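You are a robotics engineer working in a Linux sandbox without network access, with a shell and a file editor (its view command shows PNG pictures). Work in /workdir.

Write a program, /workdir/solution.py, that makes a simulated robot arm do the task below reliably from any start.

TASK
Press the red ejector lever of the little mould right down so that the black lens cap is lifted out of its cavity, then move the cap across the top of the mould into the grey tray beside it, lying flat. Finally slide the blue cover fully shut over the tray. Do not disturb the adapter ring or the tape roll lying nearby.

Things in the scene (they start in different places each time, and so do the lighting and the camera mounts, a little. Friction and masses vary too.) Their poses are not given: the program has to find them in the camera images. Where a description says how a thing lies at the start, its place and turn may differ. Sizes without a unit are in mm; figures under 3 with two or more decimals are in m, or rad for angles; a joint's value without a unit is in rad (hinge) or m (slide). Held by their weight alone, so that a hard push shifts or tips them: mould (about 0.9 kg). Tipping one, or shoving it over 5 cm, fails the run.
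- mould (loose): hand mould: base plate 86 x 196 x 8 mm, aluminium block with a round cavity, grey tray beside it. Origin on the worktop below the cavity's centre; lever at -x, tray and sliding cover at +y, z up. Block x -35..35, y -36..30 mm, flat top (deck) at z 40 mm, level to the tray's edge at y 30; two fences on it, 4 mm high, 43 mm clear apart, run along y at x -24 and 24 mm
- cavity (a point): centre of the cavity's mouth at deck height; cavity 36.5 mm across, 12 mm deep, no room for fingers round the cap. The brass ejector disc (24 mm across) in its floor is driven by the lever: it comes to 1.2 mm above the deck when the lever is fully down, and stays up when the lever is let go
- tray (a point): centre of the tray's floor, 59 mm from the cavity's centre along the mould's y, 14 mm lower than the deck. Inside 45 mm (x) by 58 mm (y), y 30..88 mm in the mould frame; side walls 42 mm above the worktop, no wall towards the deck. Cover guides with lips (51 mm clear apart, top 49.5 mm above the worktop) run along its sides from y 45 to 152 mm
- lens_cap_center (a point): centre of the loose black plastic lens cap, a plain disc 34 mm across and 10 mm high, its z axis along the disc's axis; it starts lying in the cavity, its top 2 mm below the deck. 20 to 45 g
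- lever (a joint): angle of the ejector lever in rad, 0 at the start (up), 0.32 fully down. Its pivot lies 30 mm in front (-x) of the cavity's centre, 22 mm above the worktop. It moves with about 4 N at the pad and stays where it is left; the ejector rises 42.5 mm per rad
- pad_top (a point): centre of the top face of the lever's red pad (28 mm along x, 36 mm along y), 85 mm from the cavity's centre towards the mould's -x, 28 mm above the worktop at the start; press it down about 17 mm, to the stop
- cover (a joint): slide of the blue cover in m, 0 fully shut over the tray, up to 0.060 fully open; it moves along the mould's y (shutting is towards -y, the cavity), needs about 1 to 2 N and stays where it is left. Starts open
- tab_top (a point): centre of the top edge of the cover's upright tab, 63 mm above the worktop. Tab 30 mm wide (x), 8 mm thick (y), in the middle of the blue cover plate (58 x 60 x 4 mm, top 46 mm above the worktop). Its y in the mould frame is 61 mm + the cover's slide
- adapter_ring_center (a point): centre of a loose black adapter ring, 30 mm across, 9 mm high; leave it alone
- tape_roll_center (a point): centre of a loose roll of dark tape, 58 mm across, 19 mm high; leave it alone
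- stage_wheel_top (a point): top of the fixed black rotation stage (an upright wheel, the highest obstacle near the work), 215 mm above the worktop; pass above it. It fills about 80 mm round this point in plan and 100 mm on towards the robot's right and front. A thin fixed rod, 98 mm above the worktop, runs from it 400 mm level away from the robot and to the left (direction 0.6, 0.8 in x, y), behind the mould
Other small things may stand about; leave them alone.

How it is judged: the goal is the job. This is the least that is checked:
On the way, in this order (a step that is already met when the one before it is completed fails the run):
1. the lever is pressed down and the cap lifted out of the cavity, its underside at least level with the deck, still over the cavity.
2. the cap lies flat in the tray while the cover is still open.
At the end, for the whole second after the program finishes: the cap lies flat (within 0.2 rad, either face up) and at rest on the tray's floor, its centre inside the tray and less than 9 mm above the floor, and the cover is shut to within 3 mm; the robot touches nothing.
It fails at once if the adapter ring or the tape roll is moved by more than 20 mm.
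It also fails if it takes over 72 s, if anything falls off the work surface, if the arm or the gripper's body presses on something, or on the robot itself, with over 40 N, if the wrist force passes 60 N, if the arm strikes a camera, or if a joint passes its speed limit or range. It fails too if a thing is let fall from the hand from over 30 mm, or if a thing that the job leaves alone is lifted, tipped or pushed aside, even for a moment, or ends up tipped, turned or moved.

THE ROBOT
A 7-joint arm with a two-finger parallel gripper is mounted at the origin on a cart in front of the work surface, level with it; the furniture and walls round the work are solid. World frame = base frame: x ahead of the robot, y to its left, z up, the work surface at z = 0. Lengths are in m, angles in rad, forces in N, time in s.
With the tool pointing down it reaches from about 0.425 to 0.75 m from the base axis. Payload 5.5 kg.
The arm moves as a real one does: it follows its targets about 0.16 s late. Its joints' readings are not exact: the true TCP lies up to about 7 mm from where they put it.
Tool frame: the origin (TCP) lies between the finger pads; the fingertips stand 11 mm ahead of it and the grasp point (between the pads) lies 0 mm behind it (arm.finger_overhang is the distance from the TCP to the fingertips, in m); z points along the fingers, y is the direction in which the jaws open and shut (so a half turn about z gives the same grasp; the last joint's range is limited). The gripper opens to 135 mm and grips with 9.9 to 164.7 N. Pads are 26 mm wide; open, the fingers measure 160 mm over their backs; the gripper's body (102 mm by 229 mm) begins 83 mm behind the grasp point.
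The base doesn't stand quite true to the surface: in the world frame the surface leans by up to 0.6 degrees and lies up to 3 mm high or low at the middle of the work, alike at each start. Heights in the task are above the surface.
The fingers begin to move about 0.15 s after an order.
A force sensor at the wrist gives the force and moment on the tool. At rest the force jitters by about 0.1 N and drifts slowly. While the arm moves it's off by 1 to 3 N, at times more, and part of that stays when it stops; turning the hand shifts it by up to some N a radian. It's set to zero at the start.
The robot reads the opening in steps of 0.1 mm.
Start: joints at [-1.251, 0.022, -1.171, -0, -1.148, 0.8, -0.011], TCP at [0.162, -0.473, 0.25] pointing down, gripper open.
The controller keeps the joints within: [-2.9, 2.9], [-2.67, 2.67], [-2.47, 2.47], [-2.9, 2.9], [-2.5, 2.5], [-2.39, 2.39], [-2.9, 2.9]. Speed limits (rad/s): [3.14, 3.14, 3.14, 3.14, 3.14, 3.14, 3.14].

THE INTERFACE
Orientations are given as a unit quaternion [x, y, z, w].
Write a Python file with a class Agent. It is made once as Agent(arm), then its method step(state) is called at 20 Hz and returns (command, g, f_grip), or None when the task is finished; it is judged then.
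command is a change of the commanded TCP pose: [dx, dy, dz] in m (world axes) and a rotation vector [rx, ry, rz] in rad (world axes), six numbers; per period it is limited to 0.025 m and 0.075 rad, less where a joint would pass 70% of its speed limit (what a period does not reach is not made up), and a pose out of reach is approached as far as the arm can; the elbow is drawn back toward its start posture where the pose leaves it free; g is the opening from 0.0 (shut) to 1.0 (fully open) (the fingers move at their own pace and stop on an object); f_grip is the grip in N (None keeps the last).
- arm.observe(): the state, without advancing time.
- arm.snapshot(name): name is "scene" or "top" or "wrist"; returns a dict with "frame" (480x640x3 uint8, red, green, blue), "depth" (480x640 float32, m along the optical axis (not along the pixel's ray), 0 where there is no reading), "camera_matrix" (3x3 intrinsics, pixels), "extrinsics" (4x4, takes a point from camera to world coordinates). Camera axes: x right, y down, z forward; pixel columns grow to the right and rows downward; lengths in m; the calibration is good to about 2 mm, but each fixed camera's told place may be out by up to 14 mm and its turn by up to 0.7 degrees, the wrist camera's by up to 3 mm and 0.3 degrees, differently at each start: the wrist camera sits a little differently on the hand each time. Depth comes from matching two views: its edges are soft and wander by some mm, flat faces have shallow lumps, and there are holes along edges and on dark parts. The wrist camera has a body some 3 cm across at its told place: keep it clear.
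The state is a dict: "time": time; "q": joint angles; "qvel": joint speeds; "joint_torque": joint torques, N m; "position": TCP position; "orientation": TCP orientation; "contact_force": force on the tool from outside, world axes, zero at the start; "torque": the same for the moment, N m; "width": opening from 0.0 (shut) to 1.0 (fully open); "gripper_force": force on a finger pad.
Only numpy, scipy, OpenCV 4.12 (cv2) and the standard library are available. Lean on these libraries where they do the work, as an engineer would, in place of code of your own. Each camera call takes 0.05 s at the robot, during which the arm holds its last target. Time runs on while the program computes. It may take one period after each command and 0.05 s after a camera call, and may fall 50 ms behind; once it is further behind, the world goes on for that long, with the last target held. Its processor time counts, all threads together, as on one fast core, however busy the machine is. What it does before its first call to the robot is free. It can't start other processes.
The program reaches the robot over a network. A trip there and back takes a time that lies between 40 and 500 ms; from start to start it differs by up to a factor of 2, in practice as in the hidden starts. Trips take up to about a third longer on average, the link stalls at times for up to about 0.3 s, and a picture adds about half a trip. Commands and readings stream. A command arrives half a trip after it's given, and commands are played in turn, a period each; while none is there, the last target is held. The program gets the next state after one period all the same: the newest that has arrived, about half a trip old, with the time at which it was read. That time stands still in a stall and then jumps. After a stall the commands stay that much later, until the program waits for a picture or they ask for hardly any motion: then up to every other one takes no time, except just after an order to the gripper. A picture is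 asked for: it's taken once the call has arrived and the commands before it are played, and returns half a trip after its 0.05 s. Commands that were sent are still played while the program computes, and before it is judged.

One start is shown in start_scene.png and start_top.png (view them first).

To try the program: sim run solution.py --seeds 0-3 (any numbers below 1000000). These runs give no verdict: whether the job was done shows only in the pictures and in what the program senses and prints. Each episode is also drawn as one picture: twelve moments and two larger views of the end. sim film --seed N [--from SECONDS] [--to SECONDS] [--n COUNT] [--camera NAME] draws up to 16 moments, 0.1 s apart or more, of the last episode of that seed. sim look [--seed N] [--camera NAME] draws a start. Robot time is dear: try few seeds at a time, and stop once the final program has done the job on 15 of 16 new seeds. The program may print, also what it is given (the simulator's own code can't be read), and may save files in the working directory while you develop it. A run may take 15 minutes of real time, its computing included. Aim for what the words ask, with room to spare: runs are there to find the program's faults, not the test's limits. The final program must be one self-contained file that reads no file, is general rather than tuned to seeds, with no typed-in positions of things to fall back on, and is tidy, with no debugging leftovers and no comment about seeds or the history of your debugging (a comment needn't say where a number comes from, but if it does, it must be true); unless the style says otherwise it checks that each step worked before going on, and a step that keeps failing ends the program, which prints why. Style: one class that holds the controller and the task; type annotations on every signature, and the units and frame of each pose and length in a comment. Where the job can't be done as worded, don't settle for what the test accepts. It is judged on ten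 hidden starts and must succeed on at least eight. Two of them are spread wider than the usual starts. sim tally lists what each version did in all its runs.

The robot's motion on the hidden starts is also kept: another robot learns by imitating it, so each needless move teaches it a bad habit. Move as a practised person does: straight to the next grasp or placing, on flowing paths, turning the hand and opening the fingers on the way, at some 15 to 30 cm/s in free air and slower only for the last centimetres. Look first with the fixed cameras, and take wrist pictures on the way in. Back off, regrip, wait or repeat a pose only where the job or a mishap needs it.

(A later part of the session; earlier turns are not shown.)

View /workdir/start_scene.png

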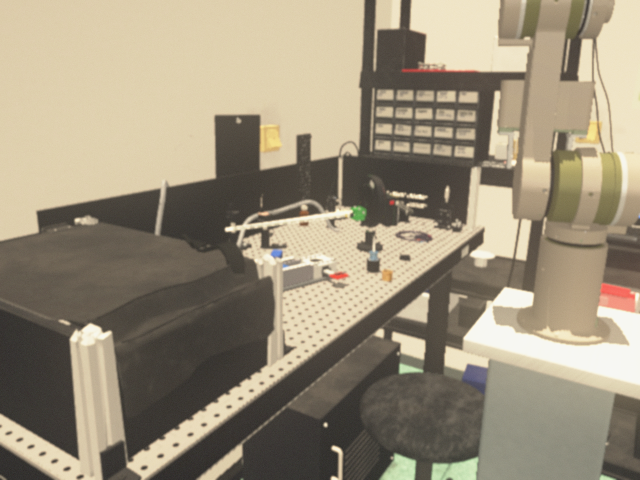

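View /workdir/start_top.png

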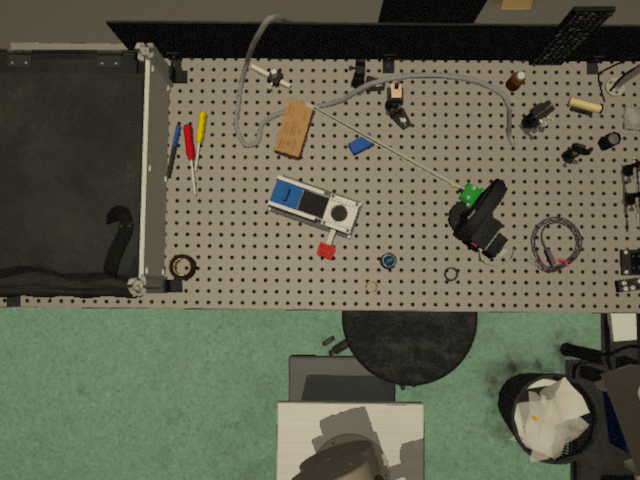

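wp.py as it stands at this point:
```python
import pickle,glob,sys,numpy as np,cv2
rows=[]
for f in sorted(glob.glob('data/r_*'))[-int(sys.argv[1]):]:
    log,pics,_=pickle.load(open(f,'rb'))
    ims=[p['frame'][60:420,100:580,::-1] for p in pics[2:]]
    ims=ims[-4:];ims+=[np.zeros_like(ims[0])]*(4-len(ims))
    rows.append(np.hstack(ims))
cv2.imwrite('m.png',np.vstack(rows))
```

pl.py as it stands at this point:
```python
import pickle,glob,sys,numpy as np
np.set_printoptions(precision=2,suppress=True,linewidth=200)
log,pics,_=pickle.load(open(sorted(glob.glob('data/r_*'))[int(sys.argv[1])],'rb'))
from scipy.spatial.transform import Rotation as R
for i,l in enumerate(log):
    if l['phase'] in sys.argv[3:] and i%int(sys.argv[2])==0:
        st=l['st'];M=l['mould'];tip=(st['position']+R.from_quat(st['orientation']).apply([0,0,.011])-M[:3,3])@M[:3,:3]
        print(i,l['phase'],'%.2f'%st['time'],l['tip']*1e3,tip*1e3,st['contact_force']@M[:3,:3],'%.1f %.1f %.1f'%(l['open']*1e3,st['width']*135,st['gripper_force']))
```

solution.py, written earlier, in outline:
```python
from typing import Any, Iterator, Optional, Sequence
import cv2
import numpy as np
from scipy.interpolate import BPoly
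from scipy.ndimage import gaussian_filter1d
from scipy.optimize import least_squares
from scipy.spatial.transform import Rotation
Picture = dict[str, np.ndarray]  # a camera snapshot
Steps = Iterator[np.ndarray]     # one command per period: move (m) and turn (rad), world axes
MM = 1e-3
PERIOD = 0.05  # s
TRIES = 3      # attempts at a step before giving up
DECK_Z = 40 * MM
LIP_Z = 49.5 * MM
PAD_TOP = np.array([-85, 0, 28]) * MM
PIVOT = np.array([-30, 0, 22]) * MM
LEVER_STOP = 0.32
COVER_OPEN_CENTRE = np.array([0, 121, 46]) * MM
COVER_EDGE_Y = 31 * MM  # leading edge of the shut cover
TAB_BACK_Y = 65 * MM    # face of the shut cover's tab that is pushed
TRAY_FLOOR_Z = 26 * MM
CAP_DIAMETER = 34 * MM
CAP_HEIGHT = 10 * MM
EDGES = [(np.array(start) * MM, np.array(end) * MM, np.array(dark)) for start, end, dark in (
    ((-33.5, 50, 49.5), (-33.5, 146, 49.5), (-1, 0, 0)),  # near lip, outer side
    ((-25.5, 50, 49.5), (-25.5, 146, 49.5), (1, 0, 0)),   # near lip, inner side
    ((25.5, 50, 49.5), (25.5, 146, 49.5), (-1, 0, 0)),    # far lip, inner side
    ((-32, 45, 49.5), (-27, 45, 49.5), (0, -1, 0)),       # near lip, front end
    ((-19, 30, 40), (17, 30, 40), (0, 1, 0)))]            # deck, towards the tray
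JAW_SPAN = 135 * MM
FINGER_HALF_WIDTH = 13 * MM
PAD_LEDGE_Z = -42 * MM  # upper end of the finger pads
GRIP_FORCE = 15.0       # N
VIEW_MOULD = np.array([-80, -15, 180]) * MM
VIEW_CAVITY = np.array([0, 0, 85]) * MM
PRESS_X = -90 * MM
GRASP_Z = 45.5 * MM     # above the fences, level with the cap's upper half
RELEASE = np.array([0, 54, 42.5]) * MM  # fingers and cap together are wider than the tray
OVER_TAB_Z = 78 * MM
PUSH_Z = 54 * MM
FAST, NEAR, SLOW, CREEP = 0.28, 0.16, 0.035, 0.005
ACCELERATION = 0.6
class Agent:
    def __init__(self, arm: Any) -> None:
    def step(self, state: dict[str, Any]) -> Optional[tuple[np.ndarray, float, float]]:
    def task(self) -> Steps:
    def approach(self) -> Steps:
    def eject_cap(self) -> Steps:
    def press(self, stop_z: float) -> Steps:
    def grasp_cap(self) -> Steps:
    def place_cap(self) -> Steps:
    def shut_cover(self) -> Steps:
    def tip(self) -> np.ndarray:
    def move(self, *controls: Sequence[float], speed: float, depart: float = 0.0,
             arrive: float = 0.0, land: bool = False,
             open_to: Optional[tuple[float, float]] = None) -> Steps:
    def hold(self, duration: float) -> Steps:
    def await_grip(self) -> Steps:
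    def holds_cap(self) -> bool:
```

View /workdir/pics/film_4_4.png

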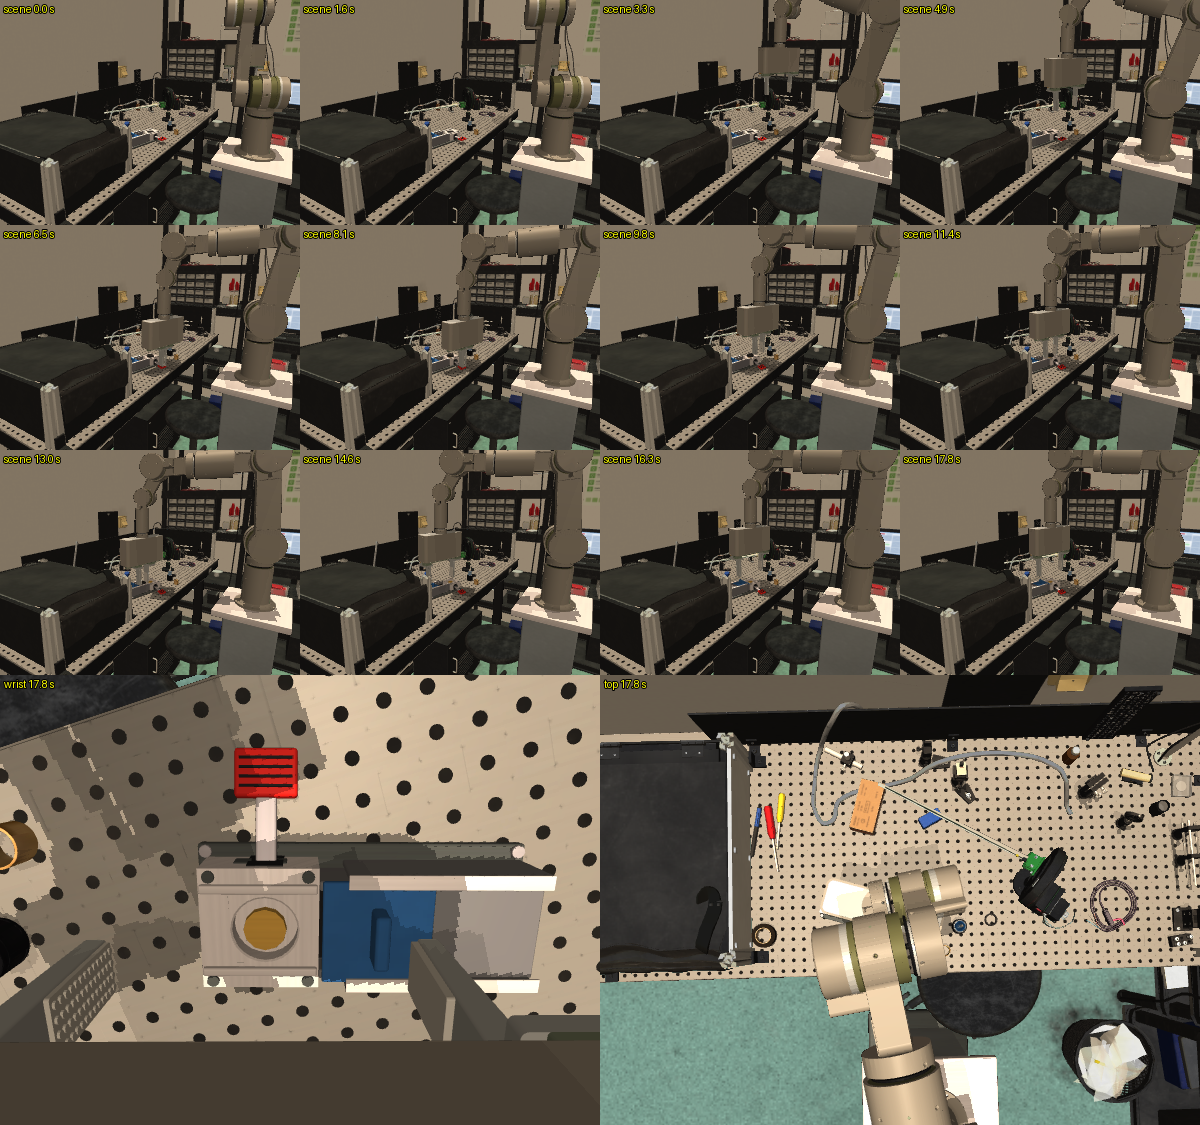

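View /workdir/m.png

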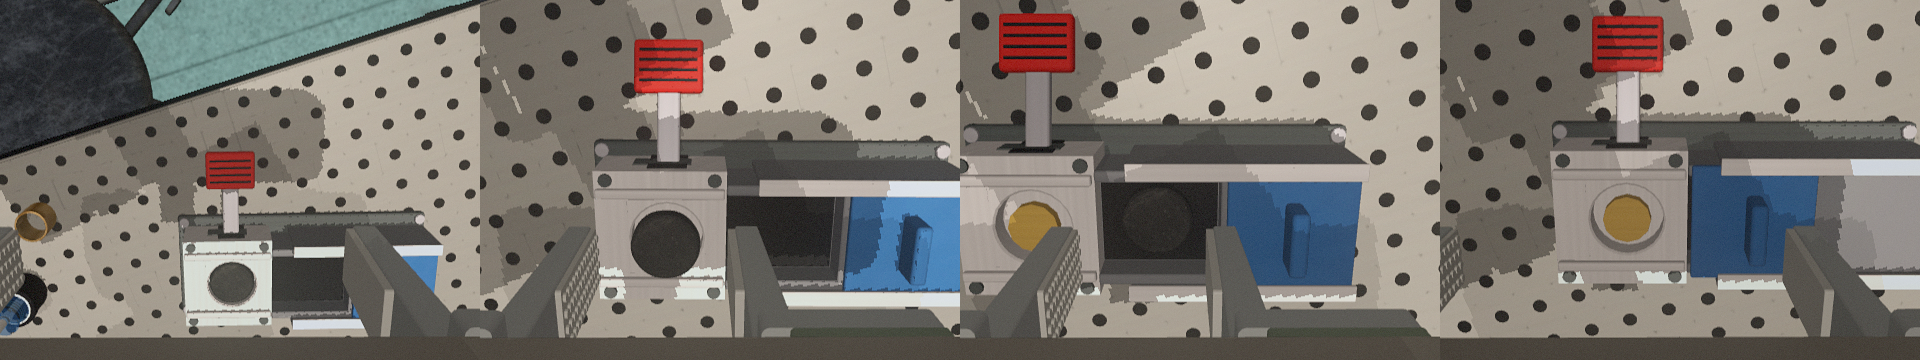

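```bash
cd /workdir; sim film --seed 4 --from 12.6 --to 13.7 --n 12 --camera wrist
cat >> slowtail.py <<'E'
_ej=Agent.eject_cap
def _deck(s):
    s.opening=0.
    yield from s.move([0,-.024,.1],[0,-.024,.046],speed=.15,land=True)
    s.phase='deck'
    yield from s.hold(.5)
    for c in s.move([0,-.024,.037],speed=.003):
        yield c
        if s.state['contact_force'][2]>3: break
    yield from s.move([0,-.024,.12],[-.09,0,.13],speed=.15)
    yield from _ej(s)
Agent.eject_cap=_deck
E
cat solution.py devtail.py slowtail.py > dev.py; sim run dev.py --seeds 1-3
cat > touch.py <<'E'
import pickle,glob,sys,numpy as np
from scipy.spatial.transform import Rotation as R
np.set_printoptions(precision=2,suppress=True,linewidth=250)
for f in sorted(glob.glob('data/r_*'))[-int(sys.argv[1]):]:
    log,pics,_=pickle.load(open(f,'rb'));print(f)
    def row(l):
        st=l['st'];M=l['mould'];tip=(st['position']+R.from_quat(st['orientation']).apply([0,0,.011])-M[:3,3])@M[:3,:3]
        return '%.2f:%.1f'%(tip[2]*1e3,st['contact_force'][2])
    d=[l for l in log if l['phase']=='deck']
    print('deck',*[row(l) for l in d[-45:-15]])
    d=[l for l in log if l['phase']=='press']
    print('press',*[row(l) for l in d[6:]])
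E
python3 touch.py 3
```

```text
picture: /workdir/pics/part_0_4.png
seed 1: ran (22.87 s, 0.14 s of it while the program computed)
  peaks (forces smoothed over 0.04 s; joint_speed as a share of its limit): {'wrist_N': 24.87, 'joint_speed': 0.24}
  printed:
    top [596.64 116.42   0.  ]
    shift [0.87 2.13 1.27]
    t=3.7 [607.85  98.86  -7.28] [ 0.01  0.04 17.7 ] lever -0.008 slide 52.3 cap None None
    stop_z 0.012745574615511667
    t=15.0 [607.03  99.39  -7.28] [ 0.01  0.02 17.84] lever 0.318 slide 52.4 cap [-0.96  0.11 51.99] None
    t=18.7 [605.89 102.04  -7.05] [-0.01  0.02 17.91] lever 0.311 slide 52.2 cap None [-0.71 51.05 36.48]
    t=21.0 [607.09  99.51  -7.31] [ 0.01  0.04 17.96] lever 0.310 slide -0.8 cap None [-4.77 50.18 46.09]
    Done: the cap lies in the tray and the cover is shut.
    data/r_1799217476966.pkl
seed 2: ran (22.91 s, 0.33 s of it while the program computed)
  peaks (forces smoothed over 0.04 s; joint_speed as a share of its limit): {'wrist_N': 13.78, 'joint_speed': 0.21}
  printed:
    top [532.56 111.56   0.  ]
    shift [ 1.72 -0.34  0.86]
    t=3.7 [522.27 107.73  -5.94] [  0.13   0.14 -16.97] lever -0.002 slide -7.0 cap None None
    stop_z 0.012745574615511667
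    t=15.4 [522.59 107.29  -6.32] [  0.14   0.16 -16.59] lever 0.318 slide 58.9 cap [-1.42  0.27 51.76] None
    t=18.8 [522.85 110.24  -6.44] [  0.12   0.15 -16.57] lever 0.290 slide 57.2 cap None [-1.96 56.78 36.34]
    t=21.2 [522.49 107.49  -6.39] [  0.12   0.16 -16.57] lever 0.287 slide -7.0 cap None [-4.53 50.31 46.06]
    Done: the cap lies in the tray and the cover is shut.
    data/r_1799217479104.pkl
seed 3: ran (24.37 s, 0.41 s of it while the program computed)
  peaks (forces smoothed over 0.04 s; joint_speed as a share of its limit): {'wrist_N': 21.61, 'joint_speed': 0.22}
  printed:
    top [508.92 103.66   0.  ]
    shift [-0.89  0.12  2.7 ]
    t=3.9 [510.21 116.49  -5.42] [-0.09  0.07  2.64] lever -0.001 slide -7.0 cap None None
    stop_z 0.012745574615511667
    t=16.4 [509.77 117.48  -5.88] [-0.1   0.05  2.92] lever 0.320 slide 53.3 cap [-1.12  0.6  51.68] None
    t=20.1 [509.54 120.58  -5.76] [-0.13  0.03  3.1 ] lever 0.305 slide 52.5 cap None [-1.5  56.77 36.31]
    t=22.5 [509.85 117.59  -5.9 ] [-0.09  0.03  2.94] lever 0.307 slide -1.4 cap None [-5.06 50.27 45.9 ]
    Done: the cap lies in the tray and the cover is shut.
    data/r_1799217480582.pkl
seed 1 drawn, picture: /workdir/pics/film_7_1.png
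seed 2 drawn, picture: /workdir/pics/film_7_2.png
seed 3 drawn, picture: /workdir/pics/film_7_3.png
3 run
data/r_1799217476966.pkl
deck 44.19:0.3 43.99:0.1 43.79:-0.1 43.57:0.0 43.44:0.4 43.28:0.4 43.15:0.4 42.99:0.1 42.83:0.4 42.71:0.4 42.60:0.2 42.50:0.2 42.33:0.4 42.12:0.2 42.01:2.7 42.02:2.6 42.01:2.8 42.01:2.9 41.99:2.8 42.02:2.9 41.96:14.4 41.96:15.1 41.95:16.2 41.93:17.5 41.93:18.5 41.96:19.3 41.94:22.9 41.93:24.5 41.92:24.4 41.92:24.3
press 49.93:-1.4 43.09:-0.2 39.51:-1.1 36.48:0.1 34.98:0.5 33.78:0.1 32.75:0.5 30.82:0.4 30.06:3.8 29.31:5.6 27.45:5.6 26.26:5.6 25.27:5.8 24.24:5.1 23.29:5.3 22.16:5.6 21.32:5.4 20.34:5.3 19.30:4.7 18.80:5.0 18.31:5.0 17.99:4.7 17.64:5.0 17.24:4.8 17.04:4.7 16.97:4.7 16.86:4.7 16.66:4.5 16.52:4.8 16.43:5.0 16.33:4.7 16.24:4.8 16.15:4.7 16.05:5.0 15.97:5.0 15.92:5.2 15.88:5.0 15.64:5.4 15.60:5.3 15.48:5.6 15.36:5.3 15.23:5.3 15.11:5.5 15.05:6.8 15.03:7.2 14.95:8.3 14.92:8.8 14.88:9.6 14.86:9.5 14.85:9.8 14.68:10.2 14.60:10.2 14.51:10.5 14.38:10.4 14.37:10.5 14.34:10.7 14.28:10.6 14.24:10.7 14.25:10.7 14.23:10.6 14.21:10.7 14.17:10.5 14.14:10.7 14.16:10.7 14.12:10.9 14.09:11.0
data/r_1799217479104.pkl
deck 43.96:0.3 43.93:0.1 43.86:0.0 43.61:0.3 43.48:0.3 43.36:-0.0 43.25:0.3 43.08:0.1 42.91:0.1 42.81:-0.2 42.71:-0.1 42.48:0.1 42.38:-0.1 42.14:0.1 41.99:0.1 41.88:0.3 41.80:0.1 41.57:0.4 41.50:0.3 41.26:0.2 41.20:3.6 41.18:4.8 41.20:7.7 41.17:10.4 41.17:11.1 41.14:13.4 41.17:13.5 41.15:13.5 41.15:13.6 41.26:-1.7
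press 46.72:-0.9 38.98:-1.3 36.96:-1.0 33.81:-0.5 32.32:-0.1 31.42:-0.1 30.43:0.1 29.25:4.1 28.21:6.0 27.02:5.7 25.87:5.5 25.35:5.8 24.05:5.7 23.05:5.4 22.08:5.6 21.09:5.8 20.29:5.5 19.38:5.0 18.51:5.2 17.95:5.0 17.68:4.5 17.32:4.3 17.19:4.5 17.04:4.7 16.84:4.7 16.78:4.9 16.64:5.0 16.54:4.9 16.39:5.0 16.34:5.0 16.19:4.9 16.07:4.8 15.98:4.8 15.85:4.9 15.79:4.8 15.67:5.1 15.56:5.0 15.45:5.1 15.42:5.0 15.24:5.1 15.17:5.1 15.11:4.9 15.02:4.9 14.90:5.0 14.78:5.3 14.68:5.2 14.57:5.4 14.48:5.3 14.39:5.2 14.30:5.3 14.19:5.3 14.08:5.4 13.98:5.3 13.87:5.0 13.81:5.1 13.73:6.4 13.69:7.5 13.63:8.0 13.59:8.7 13.51:8.9 13.41:9.2 13.36:9.4 13.25:9.7 13.18:9.7 13.07:9.8 13.05:9.9 13.02:10.0 12.97:9.7 12.94:9.8 12.92:9.9 12.97:9.9 12.90:10.1 12.90:10.0 12.87:10.0 12.88:10.1 12.89:10.1 12.84:10.2 12.83:10.0
data/r_1799217480582.pkl
deck 43.14:-0.2 42.99:-0.0 42.82:-0.3 42.66:-0.3 42.50:-0.1 42.33:-0.2 42.23:0.1 42.11:-0.1 41.94:-0.1 41.77:-0.3 41.59:-0.3 41.41:-0.1 41.26:-0.3 41.17:-0.4 41.01:-0.1 40.85:-0.4 40.75:-0.5 40.64:1.7 40.63:2.9 40.64:4.8 40.59:10.9 40.57:13.0 40.55:14.6 40.57:16.8 40.57:18.8 40.56:20.5 40.55:20.8 40.55:20.9 40.57:20.8 40.55:20.8
press 57.36:-1.8 49.02:-0.6 41.79:-0.7 37.13:-1.0 34.86:-0.3 33.12:-0.5 31.71:-0.4 30.65:-0.3 29.48:-0.6 28.30:4.5 27.36:4.7 26.33:5.4 25.98:5.4 25.48:5.1 23.63:4.9 22.65:5.0 21.68:5.3 20.38:5.1 19.60:5.3 18.67:4.9 18.07:4.5 17.71:4.5 17.41:4.3 17.17:4.2 17.01:4.3 16.84:4.4 16.72:4.2 16.61:4.1 16.51:4.2 16.42:4.1 16.31:4.1 16.23:4.1 16.13:4.1 16.05:4.2 15.93:4.3 15.87:4.1 15.70:4.1 15.61:4.3 15.51:4.2 15.42:4.3 15.33:4.5 15.22:4.1 15.19:4.3 15.13:4.2 14.94:4.0 14.88:4.0 14.76:4.3 14.62:4.5 14.55:4.6 14.46:4.6 14.32:4.6 14.27:4.5 14.15:4.6 14.05:4.8 13.96:4.8 13.86:4.8 13.78:4.8 13.67:4.5 13.59:4.7 13.51:6.1 13.48:7.0 13.41:7.7 13.37:8.3 13.29:8.8 13.26:9.0 13.17:9.4 13.10:9.4 12.97:9.6 12.89:9.5 12.81:9.5 12.70:9.4 12.63:9.7 12.56:9.8 12.56:9.8 12.56:9.8 12.56:9.8 12.56:9.8 12.43:9.8 12.46:10.0 12.42:10.0 12.42:10.1 12.44:9.9 12.41:10.0
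```

View /workdir/pics/part_0_4.png

```bash
cd /workdir; python3 wp.py 3; python3 pl.py -2 1 grasp_cap place_cap shut_cover | tail -n +14
```

View /workdir/m.png

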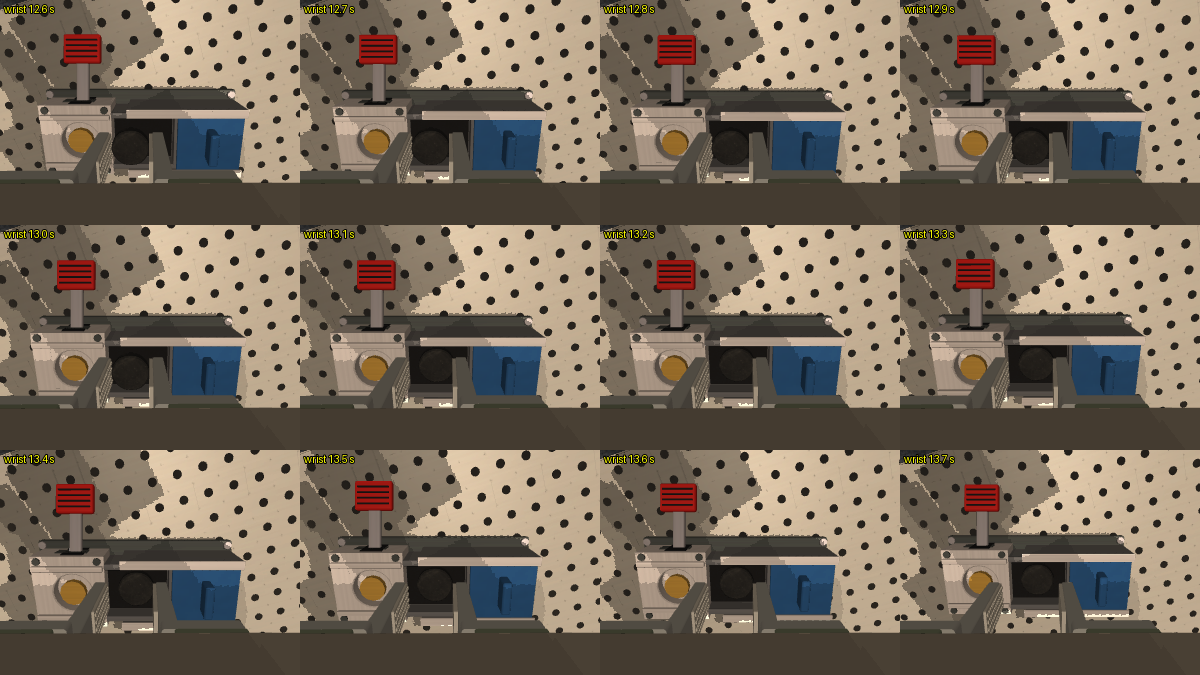

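```text
296 grasp_cap 16.36 [-1.42  0.27 45.5 ] [-0.73 -0.21 63.35] [0.69 0.19 0.41] 54.0 54.0 0.0
297 grasp_cap 16.40 [-1.42  0.27 45.5 ] [-0.92 -0.3  59.85] [ 0.74  0.05 -0.48] 54.0 54.0 0.0
298 grasp_cap 16.46 [-1.42  0.27 45.5 ] [-1.12 -0.41 55.8 ] [-0.2  -0.26 -0.84] 54.0 54.0 0.0
299 grasp_cap 16.50 [-1.42  0.27 45.5 ] [-1.16 -0.45 53.5 ] [ 0.45 -0.24 -0.43] 0.0 54.0 0.0
300 grasp_cap 16.55 [-1.42  0.27 45.5 ] [-1.19 -0.49 51.23] [ 0.27 -0.28 -0.43] 0.0 54.0 0.0
301 grasp_cap 16.60 [-1.42  0.27 45.5 ] [-1.17 -0.49 49.5 ] [-0.03 -0.16  0.07] 0.0 54.0 0.0
302 grasp_cap 16.66 [-1.42  0.27 45.5 ] [-1.14 -0.47 48.  ] [ 0.17  0.33 -0.48] 0.0 54.0 0.0
303 grasp_cap 16.70 [-1.42  0.27 45.5 ] [-1.13 -0.49 47.27] [-0.39  0.19 -0.06] 0.0 54.0 0.0
304 grasp_cap 16.75 [-1.42  0.27 45.5 ] [-1.12 -0.47 46.73] [-0.22 -0.02  0.13] 0.0 54.0 0.0
305 grasp_cap 16.79 [-1.42  0.27 45.5 ] [-1.11 -0.47 46.49] [-0.01 -0.04 -0.1 ] 0.0 54.0 0.0
306 grasp_cap 16.79 [-1.42  0.27 45.5 ] [-1.11 -0.47 46.49] [-0.01 -0.04 -0.1 ] 0.0 54.0 0.0
307 grasp_cap 16.79 [-1.42  0.27 45.5 ] [-1.11 -0.47 46.49] [-0.01 -0.04 -0.1 ] 0.0 54.0 0.0
308 grasp_cap 16.93 [-1.42  0.27 45.5 ] [-0.95 -0.36 46.23] [-0.13 -0.12  0.2 ] 0.0 43.0 0.0
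309 place_cap 17.00 [-1.31  0.78 46.08] [-0.85 -0.35 46.18] [-0.08 -0.15  0.39] 0.0 33.5 15.1
310 place_cap 17.05 [-1.07  2.73 47.31] [-0.85 -0.31 46.19] [-0.26 -0.05  0.71] 0.0 33.5 15.0
311 place_cap 17.11 [-0.82  6.34 48.67] [-0.81 -0.34 46.17] [-0.37 -0.01  0.84] 0.0 33.5 15.0
312 place_cap 17.14 [-0.59 11.61 49.94] [-0.8  -0.3  46.16] [-0.24  0.11  1.09] 0.0 33.5 15.0
313 place_cap 17.18 [-0.4  18.49 51.03] [-0.77 -0.31 46.16] [-0.64 -0.26  1.32] 0.0 33.5 15.0
314 place_cap 17.19 [-0.24 26.54 51.76] [-0.77 -0.28 46.18] [-0.45 -0.2   1.54] 0.0 33.5 15.0
315 place_cap 17.29 [-0.13 34.34 51.95] [-0.7  -0.28 46.11] [-0.58 -0.06  2.11] 0.0 33.5 15.0
316 place_cap 17.34 [-0.07 40.54 51.65] [-0.69 -0.24 46.11] [-0.66 -0.05  2.92] 0.0 33.5 15.0
317 place_cap 17.38 [-0.04 45.3  50.98] [-0.7  -0.27 46.06] [-0.61  0.18  4.1 ] 0.0 33.5 15.0
318 place_cap 17.46 [-0.02 48.9  50.  ] [-0.91 -0.33 45.36] [ 2.04 -1.01  5.05] 0.0 33.5 15.0
319 place_cap 17.50 [-0.01 51.48 48.69] [-1.17  0.48 44.89] [-0.21 -2.61  3.28] 0.0 33.5 15.0
320 place_cap 17.55 [-0.   53.05 47.1 ] [-0.63  3.53 45.18] [ 0.01 -0.76 -0.44] 0.0 33.5 15.0
321 place_cap 17.61 [-0.   53.75 45.51] [-0.09  9.31 46.53] [ 1.02 -0.89  0.91] 0.0 33.5 15.0
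322 place_cap 17.66 [-0.   53.96 44.18] [ 0.04 15.63 48.04] [-0.97 -1.5  -0.11] 0.0 33.5 15.0
323 place_cap 17.71 [-0.   54.   43.13] [ 0.32 22.89 49.37] [ 0.42 -1.15 -0.94] 0.0 33.5 15.0
324 place_cap 17.75 [ 0.  54.  42.5] [ 0.58 28.88 50.12] [-0.52 -0.59 -1.95] 0.0 33.5 15.0
325 place_cap 17.80 [ 0.  54.  42.5] [ 0.73 35.42 50.51] [0.09 0.07 0.39] 0.0 33.5 15.0
326 place_cap 17.84 [ 0.  54.  42.5] [ 0.69 40.05 50.42] [0.07 1.56 0.77] 0.0 33.5 15.0
327 place_cap 17.90 [ 0.  54.  42.5] [ 0.55 45.22 49.77] [-0.37  0.13  0.01] 0.0 33.5 15.0
328 place_cap 17.95 [ 0.  54.  42.5] [ 0.41 48.43 48.78] [-0.21  0.74 -0.15] 40.0 33.5 15.0
329 place_cap 17.99 [ 0.  54.  42.5] [ 0.32 50.32 47.81] [-0.21  0.47  0.13] 40.0 33.5 15.0
330 place_cap 18.02 [ 0.  54.  42.5] [ 0.15 51.3  46.97] [-0.07 -0.08  0.27] 40.0 33.5 15.0
331 place_cap 18.11 [ 0.  54.  42.5] [-0.4  52.39 45.14] [-0.17  0.74 -0.52] 40.0 33.5 15.0
332 place_cap 18.13 [ 0.  54.  42.5] [-0.44 52.6  44.79] [-0.11  0.67 -0.42] 40.0 33.5 15.0
333 place_cap 18.20 [ 0.  54.  42.5] [-0.55 52.77 44.17] [ 0.11  0.19 -0.11] 40.0 33.5 15.0
334 place_cap 18.26 [ 0.  54.  42.5] [-0.61 52.81 43.93] [0.24 0.49 0.19] 40.0 33.5 15.0
335 place_cap 18.28 [ 0.   54.   43.21] [-0.68 52.79 43.86] [-0.05  0.5  -0.04] 40.0 33.7 3.9
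336 place_cap 18.36 [ 0.   54.   45.35] [-0.69 52.76 43.77] [-0.02  0.25  0.43] 40.0 38.5 0.0
337 place_cap 18.40 [ 0.  54.  48.9] [-0.75 52.77 43.74] [0.03 0.44 0.22] 40.0 39.4 0.0
338 place_cap 18.44 [ 0.   54.   53.86] [-0.73 52.79 43.73] [0.06 0.39 0.44] 40.0 39.7 0.0
339 place_cap 18.50 [ 0.   54.   60.25] [-0.76 52.78 43.69] [-0.21  0.62  0.17] 40.0 40.0 0.0
340 place_cap 18.53 [ 0.   54.   66.64] [-0.72 52.8  43.7 ] [-0.62  0.06  0.1 ] 135.0 40.0 0.0
341 place_cap 18.61 [ 0.  54.  71.6] [ 0.05 53.29 43.68] [-0.    0.28  0.08] 135.0 40.0 0.0
342 place_cap 18.65 [ 0.   54.   75.15] [ 0.06 53.34 43.64] [-0.26  0.35  0.2 ] 135.0 40.0 0.0
343 place_cap 18.71 [ 0.   54.   77.29] [ 0.42 53.53 44.03] [-0.69  0.21 -0.64] 135.0 40.0 0.0
344 place_cap 18.76 [ 0. 54. 78.] [ 2.04 54.58 45.79] [ 0.04  0.98 -0.59] 135.0 40.0 0.0
345 shut_cover 18.80 [ 0.59 51.8  78.1 ] [ 4.03 52.53 48.28] [ 1.77  1.69 -0.2 ] 135.0 40.0 0.0
346 shut_cover 19.26 [ 0.47 53.9  77.48] [ 1.28 50.86 77.76] [-0.13 -0.04  0.07] 135.0 103.6 0.0
347 shut_cover 19.31 [ 0.3  56.75 75.22] [ 1.1  50.79 77.97] [0.01 0.3  0.01] 135.0 113.5 0.0
348 shut_cover 19.37 [ 0.16 59.33 70.81] [ 1.01 50.74 78.18] [ 0.04  0.25 -0.07] 135.0 125.4 0.0
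349 shut_cover 19.42 [ 0.06 60.98 64.69] [ 0.99 50.72 78.31] [-0.02  0.31 -0.27] 135.0 131.6 0.0
350 shut_cover 19.46 [ 0.02 61.27 59.31] [ 0.97 50.7  78.4 ] [ 0.11  0.33 -0.21] 135.0 133.7 0.0
351 shut_cover 19.52 [ 0.   60.49 55.49] [ 1.   50.84 78.61] [ 0.2  -0.2  -0.31] 135.0 134.7 0.0
352 shut_cover 19.56 [-0.  58.7 54. ] [ 0.95 51.34 78.91] [ 0.33 -0.13 -0.63] 135.0 134.8 0.0
353 shut_cover 19.62 [-0.   56.13 54.  ] [ 0.63 52.87 79.48] [ 0.15 -0.58  0.08] 135.0 135.0 0.0
354 shut_cover 19.65 [-0.   52.04 54.  ] [ 0.09 53.92 79.5 ] [ 0.72 -0.11  1.68] 135.0 135.0 0.0
355 shut_cover 19.71 [-0.   47.44 54.  ] [-1.3  55.64 77.5 ] [-0.76 -0.72  0.75] 135.0 135.0 0.0
356 shut_cover 19.76 [-0.   42.85 54.  ] [-1.15 57.56 74.93] [-0.34  0.02  2.11] 135.0 135.0 0.0
357 shut_cover 19.81 [-0.   38.26 54.  ] [ 0.15 59.43 70.84] [0.32 1.14 0.65] 135.0 135.0 0.0
358 shut_cover 19.87 [-0.   33.67 54.  ] [ 0.89 60.05 65.47] [ 0.38  0.84 -0.82] 135.0 135.0 0.0
359 shut_cover 19.93 [-0.   29.08 54.  ] [-0.03 59.42 61.25] [-1.18  0.41 -0.21] 135.0 135.0 0.0
360 shut_cover 19.97 [-0.   24.48 54.  ] [-0.81 58.2  58.59] [-0.85  1.08 -0.59] 135.0 135.0 0.0
361 shut_cover 20.01 [-0.   19.89 54.  ] [-1.22 55.9  55.75] [-0.41 -0.39  0.36] 135.0 135.0 0.0
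362 shut_cover 20.07 [ 0.  15.3 54. ] [-0.84 51.08 52.78] [-0.93  1.44  0.54] 135.0 135.0 0.7
363 shut_cover 20.12 [-0.   10.75 54.  ] [-0.32 47.71 52.29] [-0.41  2.67  0.38] 135.0 135.0 0.7
364 shut_cover 20.16 [-0.    6.98 54.  ] [-0.2  43.69 52.33] [-0.17  2.23 -0.43] 135.0 135.0 0.7
365 shut_cover 20.22 [-0.    4.06 54.  ] [-0.25 37.84 52.53] [ 0.15  2.29 -2.07] 135.0 135.0 0.7
366 shut_cover 20.27 [-0.    1.79 54.  ] [-0.13 32.85 52.92] [-0.28  2.64 -1.49] 135.0 135.0 0.7
367 shut_cover 20.32 [-0.    0.04 54.  ] [-0.04 27.91 53.3 ] [ 0.2   1.45 -0.76] 135.0 135.0 0.7
368 shut_cover 20.35 [-0.   -1.32 54.  ] [-0.01 24.66 53.5 ] [ 0.26  0.99 -1.37] 135.0 135.0 0.7
369 shut_cover 20.43 [-0.   -2.37 54.  ] [ 0.16 17.51 53.92] [-0.65  1.08 -0.78] 135.0 135.0 0.7
370 shut_cover 20.47 [ 0. -3. 54.] [ 0.21 13.79 54.11] [-0.74  1.87 -0.5 ] 135.0 135.0 0.7
371 shut_cover 20.51 [ 0. -3. 54.] [ 0.28 10.44 54.27] [-1.27  1.26 -1.41] 135.0 135.0 0.6
372 shut_cover 20.55 [ 0. -3. 54.] [ 0.28  7.45 54.33] [-0.23  1.2  -1.27] 135.0 135.0 0.6
373 shut_cover 20.62 [ 0. -3. 54.] [ 0.3   3.68 54.44] [-0.18  1.96 -1.05] 135.0 135.0 0.6
374 shut_cover 20.68 [-0.   -2.32 54.17] [ 0.33  1.17 54.52] [-0.11  1.78 -0.97] 135.0 135.0 0.6
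375 shut_cover 20.73 [-0.   -0.98 55.77] [ 0.36 -0.46 54.59] [ 0.3   1.68 -1.05] 135.0 135.0 0.6
376 shut_cover 20.77 [-0.    0.13 59.12] [ 0.36 -1.5  54.6 ] [ 0.35  1.48 -0.75] 135.0 135.0 0.5
377 shut_cover 20.82 [-0.    0.95 64.  ] [ 0.32 -2.33 54.59] [-0.21  1.32 -0.64] 135.0 135.0 0.5
378 shut_cover 20.88 [ 0.    1.53 70.33] [ 0.36 -2.8  54.61] [ 0.33  1.13 -0.71] 135.0 135.0 0.5
379 shut_cover 20.90 [-0.    1.83 76.68] [ 0.38 -2.89 54.63] [ 0.24  0.74 -0.65] 135.0 135.0 0.5
380 shut_cover 20.97 [-0.    1.95 81.63] [ 0.33 -2.97 54.63] [ 0.46  0.99 -0.12] 135.0 135.0 0.4
381 shut_cover 21.02 [-0.    1.99 85.17] [ 0.37 -2.98 54.64] [ 0.39  1.26 -0.21] 135.0 135.0 0.4
382 shut_cover 21.04 [-0.    2.   87.29] [ 0.35 -3.01 54.62] [ 0.27  1.31 -0.25] 135.0 135.0 0.4
383 shut_cover 21.12 [-0.  2. 88.] [ 0.32 -3.02 55.17] [-1.36 -0.23 -1.21] 135.0 135.0 0.0
```

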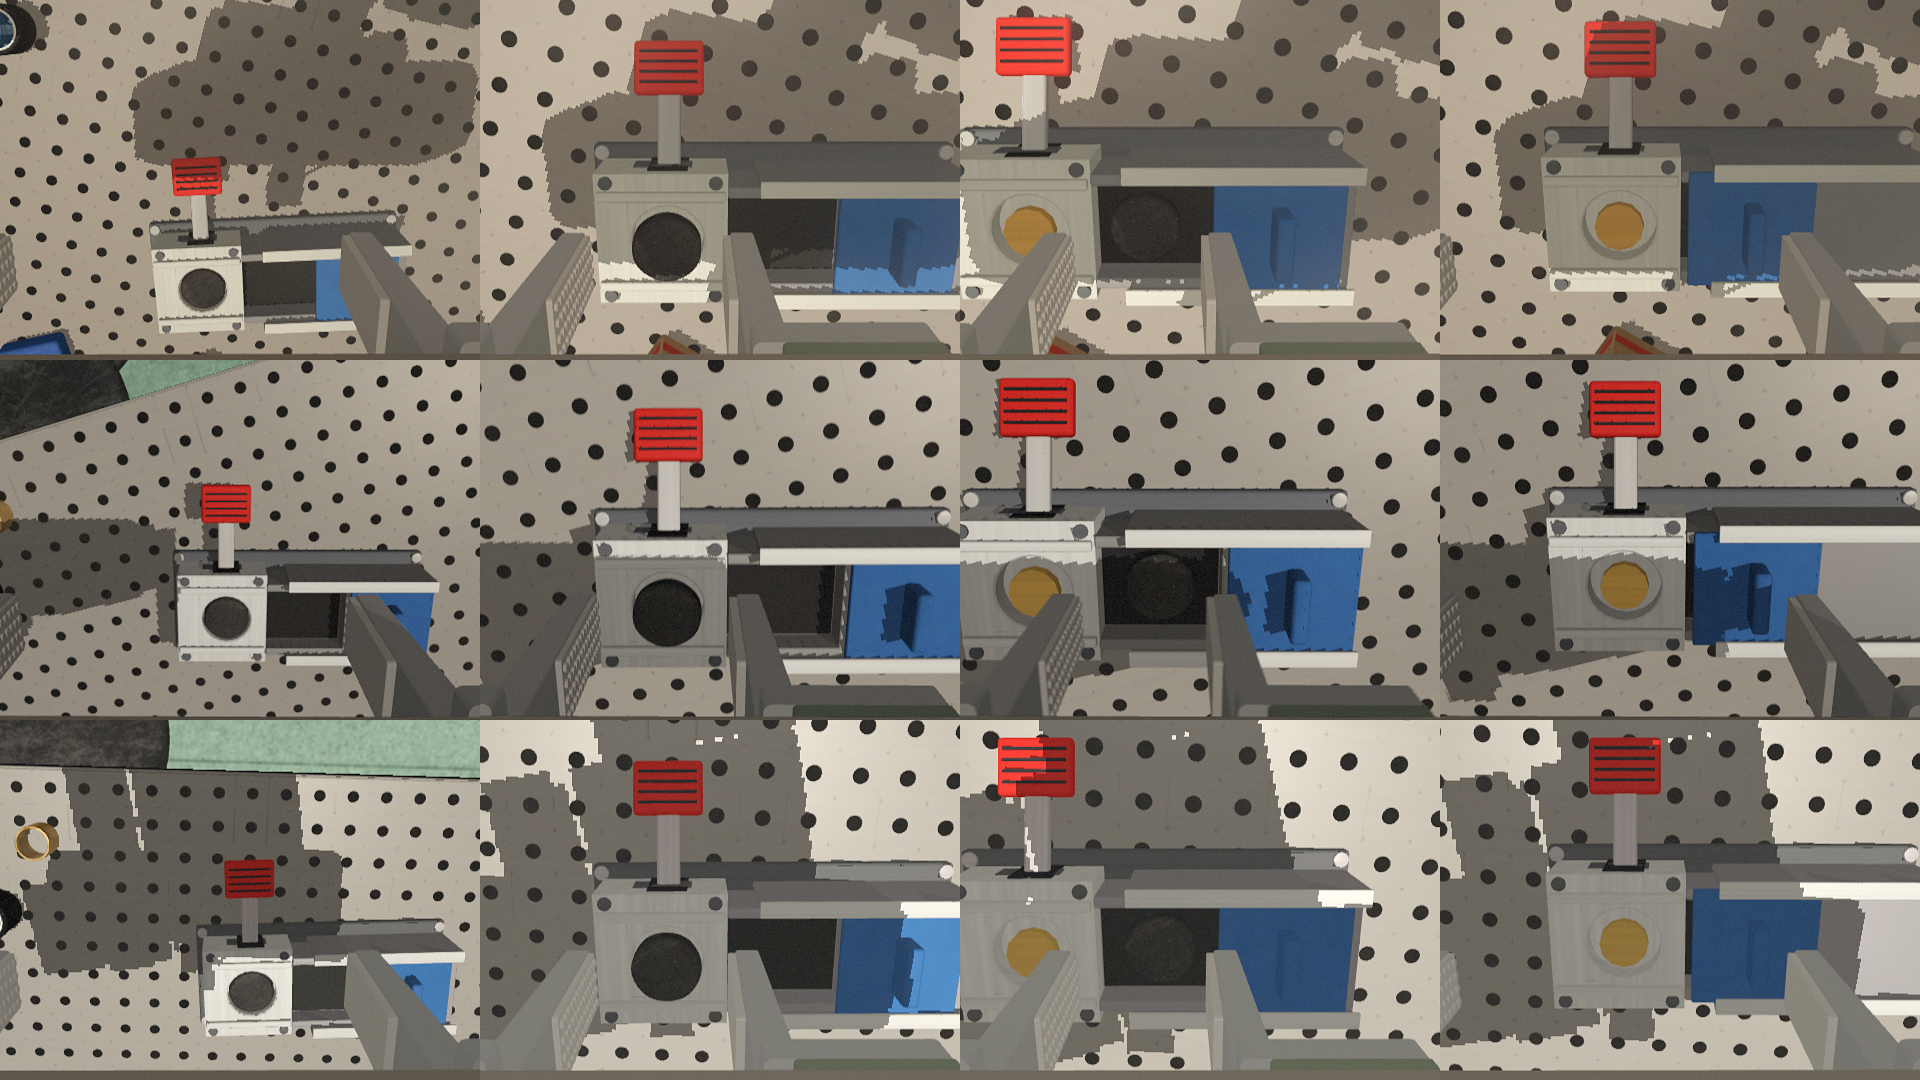

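```bash
cd /workdir; cat > v5.py <<'E'
import pickle,glob,sys,numpy as np,cv2
from solution import *
np.set_printoptions(precision=1,suppress=True,linewidth=250)
rows=[]
for f in sorted(glob.glob('data/r_*'))[-int(sys.argv[1]):]:
    log,pics,shift=pickle.load(open(f,'rb'))
    a=Agent(None);row=[]
    for p in (pics[-3],pics[-1]):
        p=dict(p);T=p['extrinsics']=p['extrinsics'].copy();T[:3,3]+=T[:3,:3]@shift
        M=log[min(p['i'],len(log)-1)]['mould']
        x,y=np.mgrid[-40:20:.125,20:140:.125]*MM
        X=a.transform(M,np.dstack([x,y,x*0+.046]))
        im=np.dstack([a.sample(p['frame'][...,c],p,X) for c in (2,1,0)])
        im=np.clip(im*1.4,0,255).astype(np.uint8)
        for yy in (30,31,45,57,65,91,117,125): cv2.line(im,((yy-20)*8,200),((yy-20)*8,260),(0,255,0))
        row.append(im)
        P=a.transform(np.linalg.inv(M),a.cloud(p,1));k=(abs(P[:,0])<.012)&(P[:,2]>.060)&(P[:,2]<.066)&(P[:,1]>.05)
        print('cam',a.transform(np.linalg.inv(M),T[:3,3])*1e3,'tab',np.percentile(P[k,1],[5,50,95])*1e3)
    rows.append(np.hstack(row))
cv2.imwrite('m.png',np.vstack(rows))
E
python3 v5.py 4
```

View /workdir/m.png

```text
cam [-100.9   18.8  278.5] tab [116.8 119.7 123.8]
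cam [-89.7  18.9 275.4] tab [58.  61.4 72.6]
cam [-101.5   18.8  276.9] tab [110.6 113.1 117.1]
cam [-91.5  22.7 272.1] tab [60.  63.2 74.3]
cam [-104.7   19.5  277.3] tab [116.7 119.3 123.2]
cam [-92.1  20.1 272. ] tab [60.2 63.3 67.3]
cam [-100.6   19.2  275.1] tab [111.2 113.9 117.7]
cam [-89.8  20.5 270.4] tab [59.5 62.4 66. ]
```

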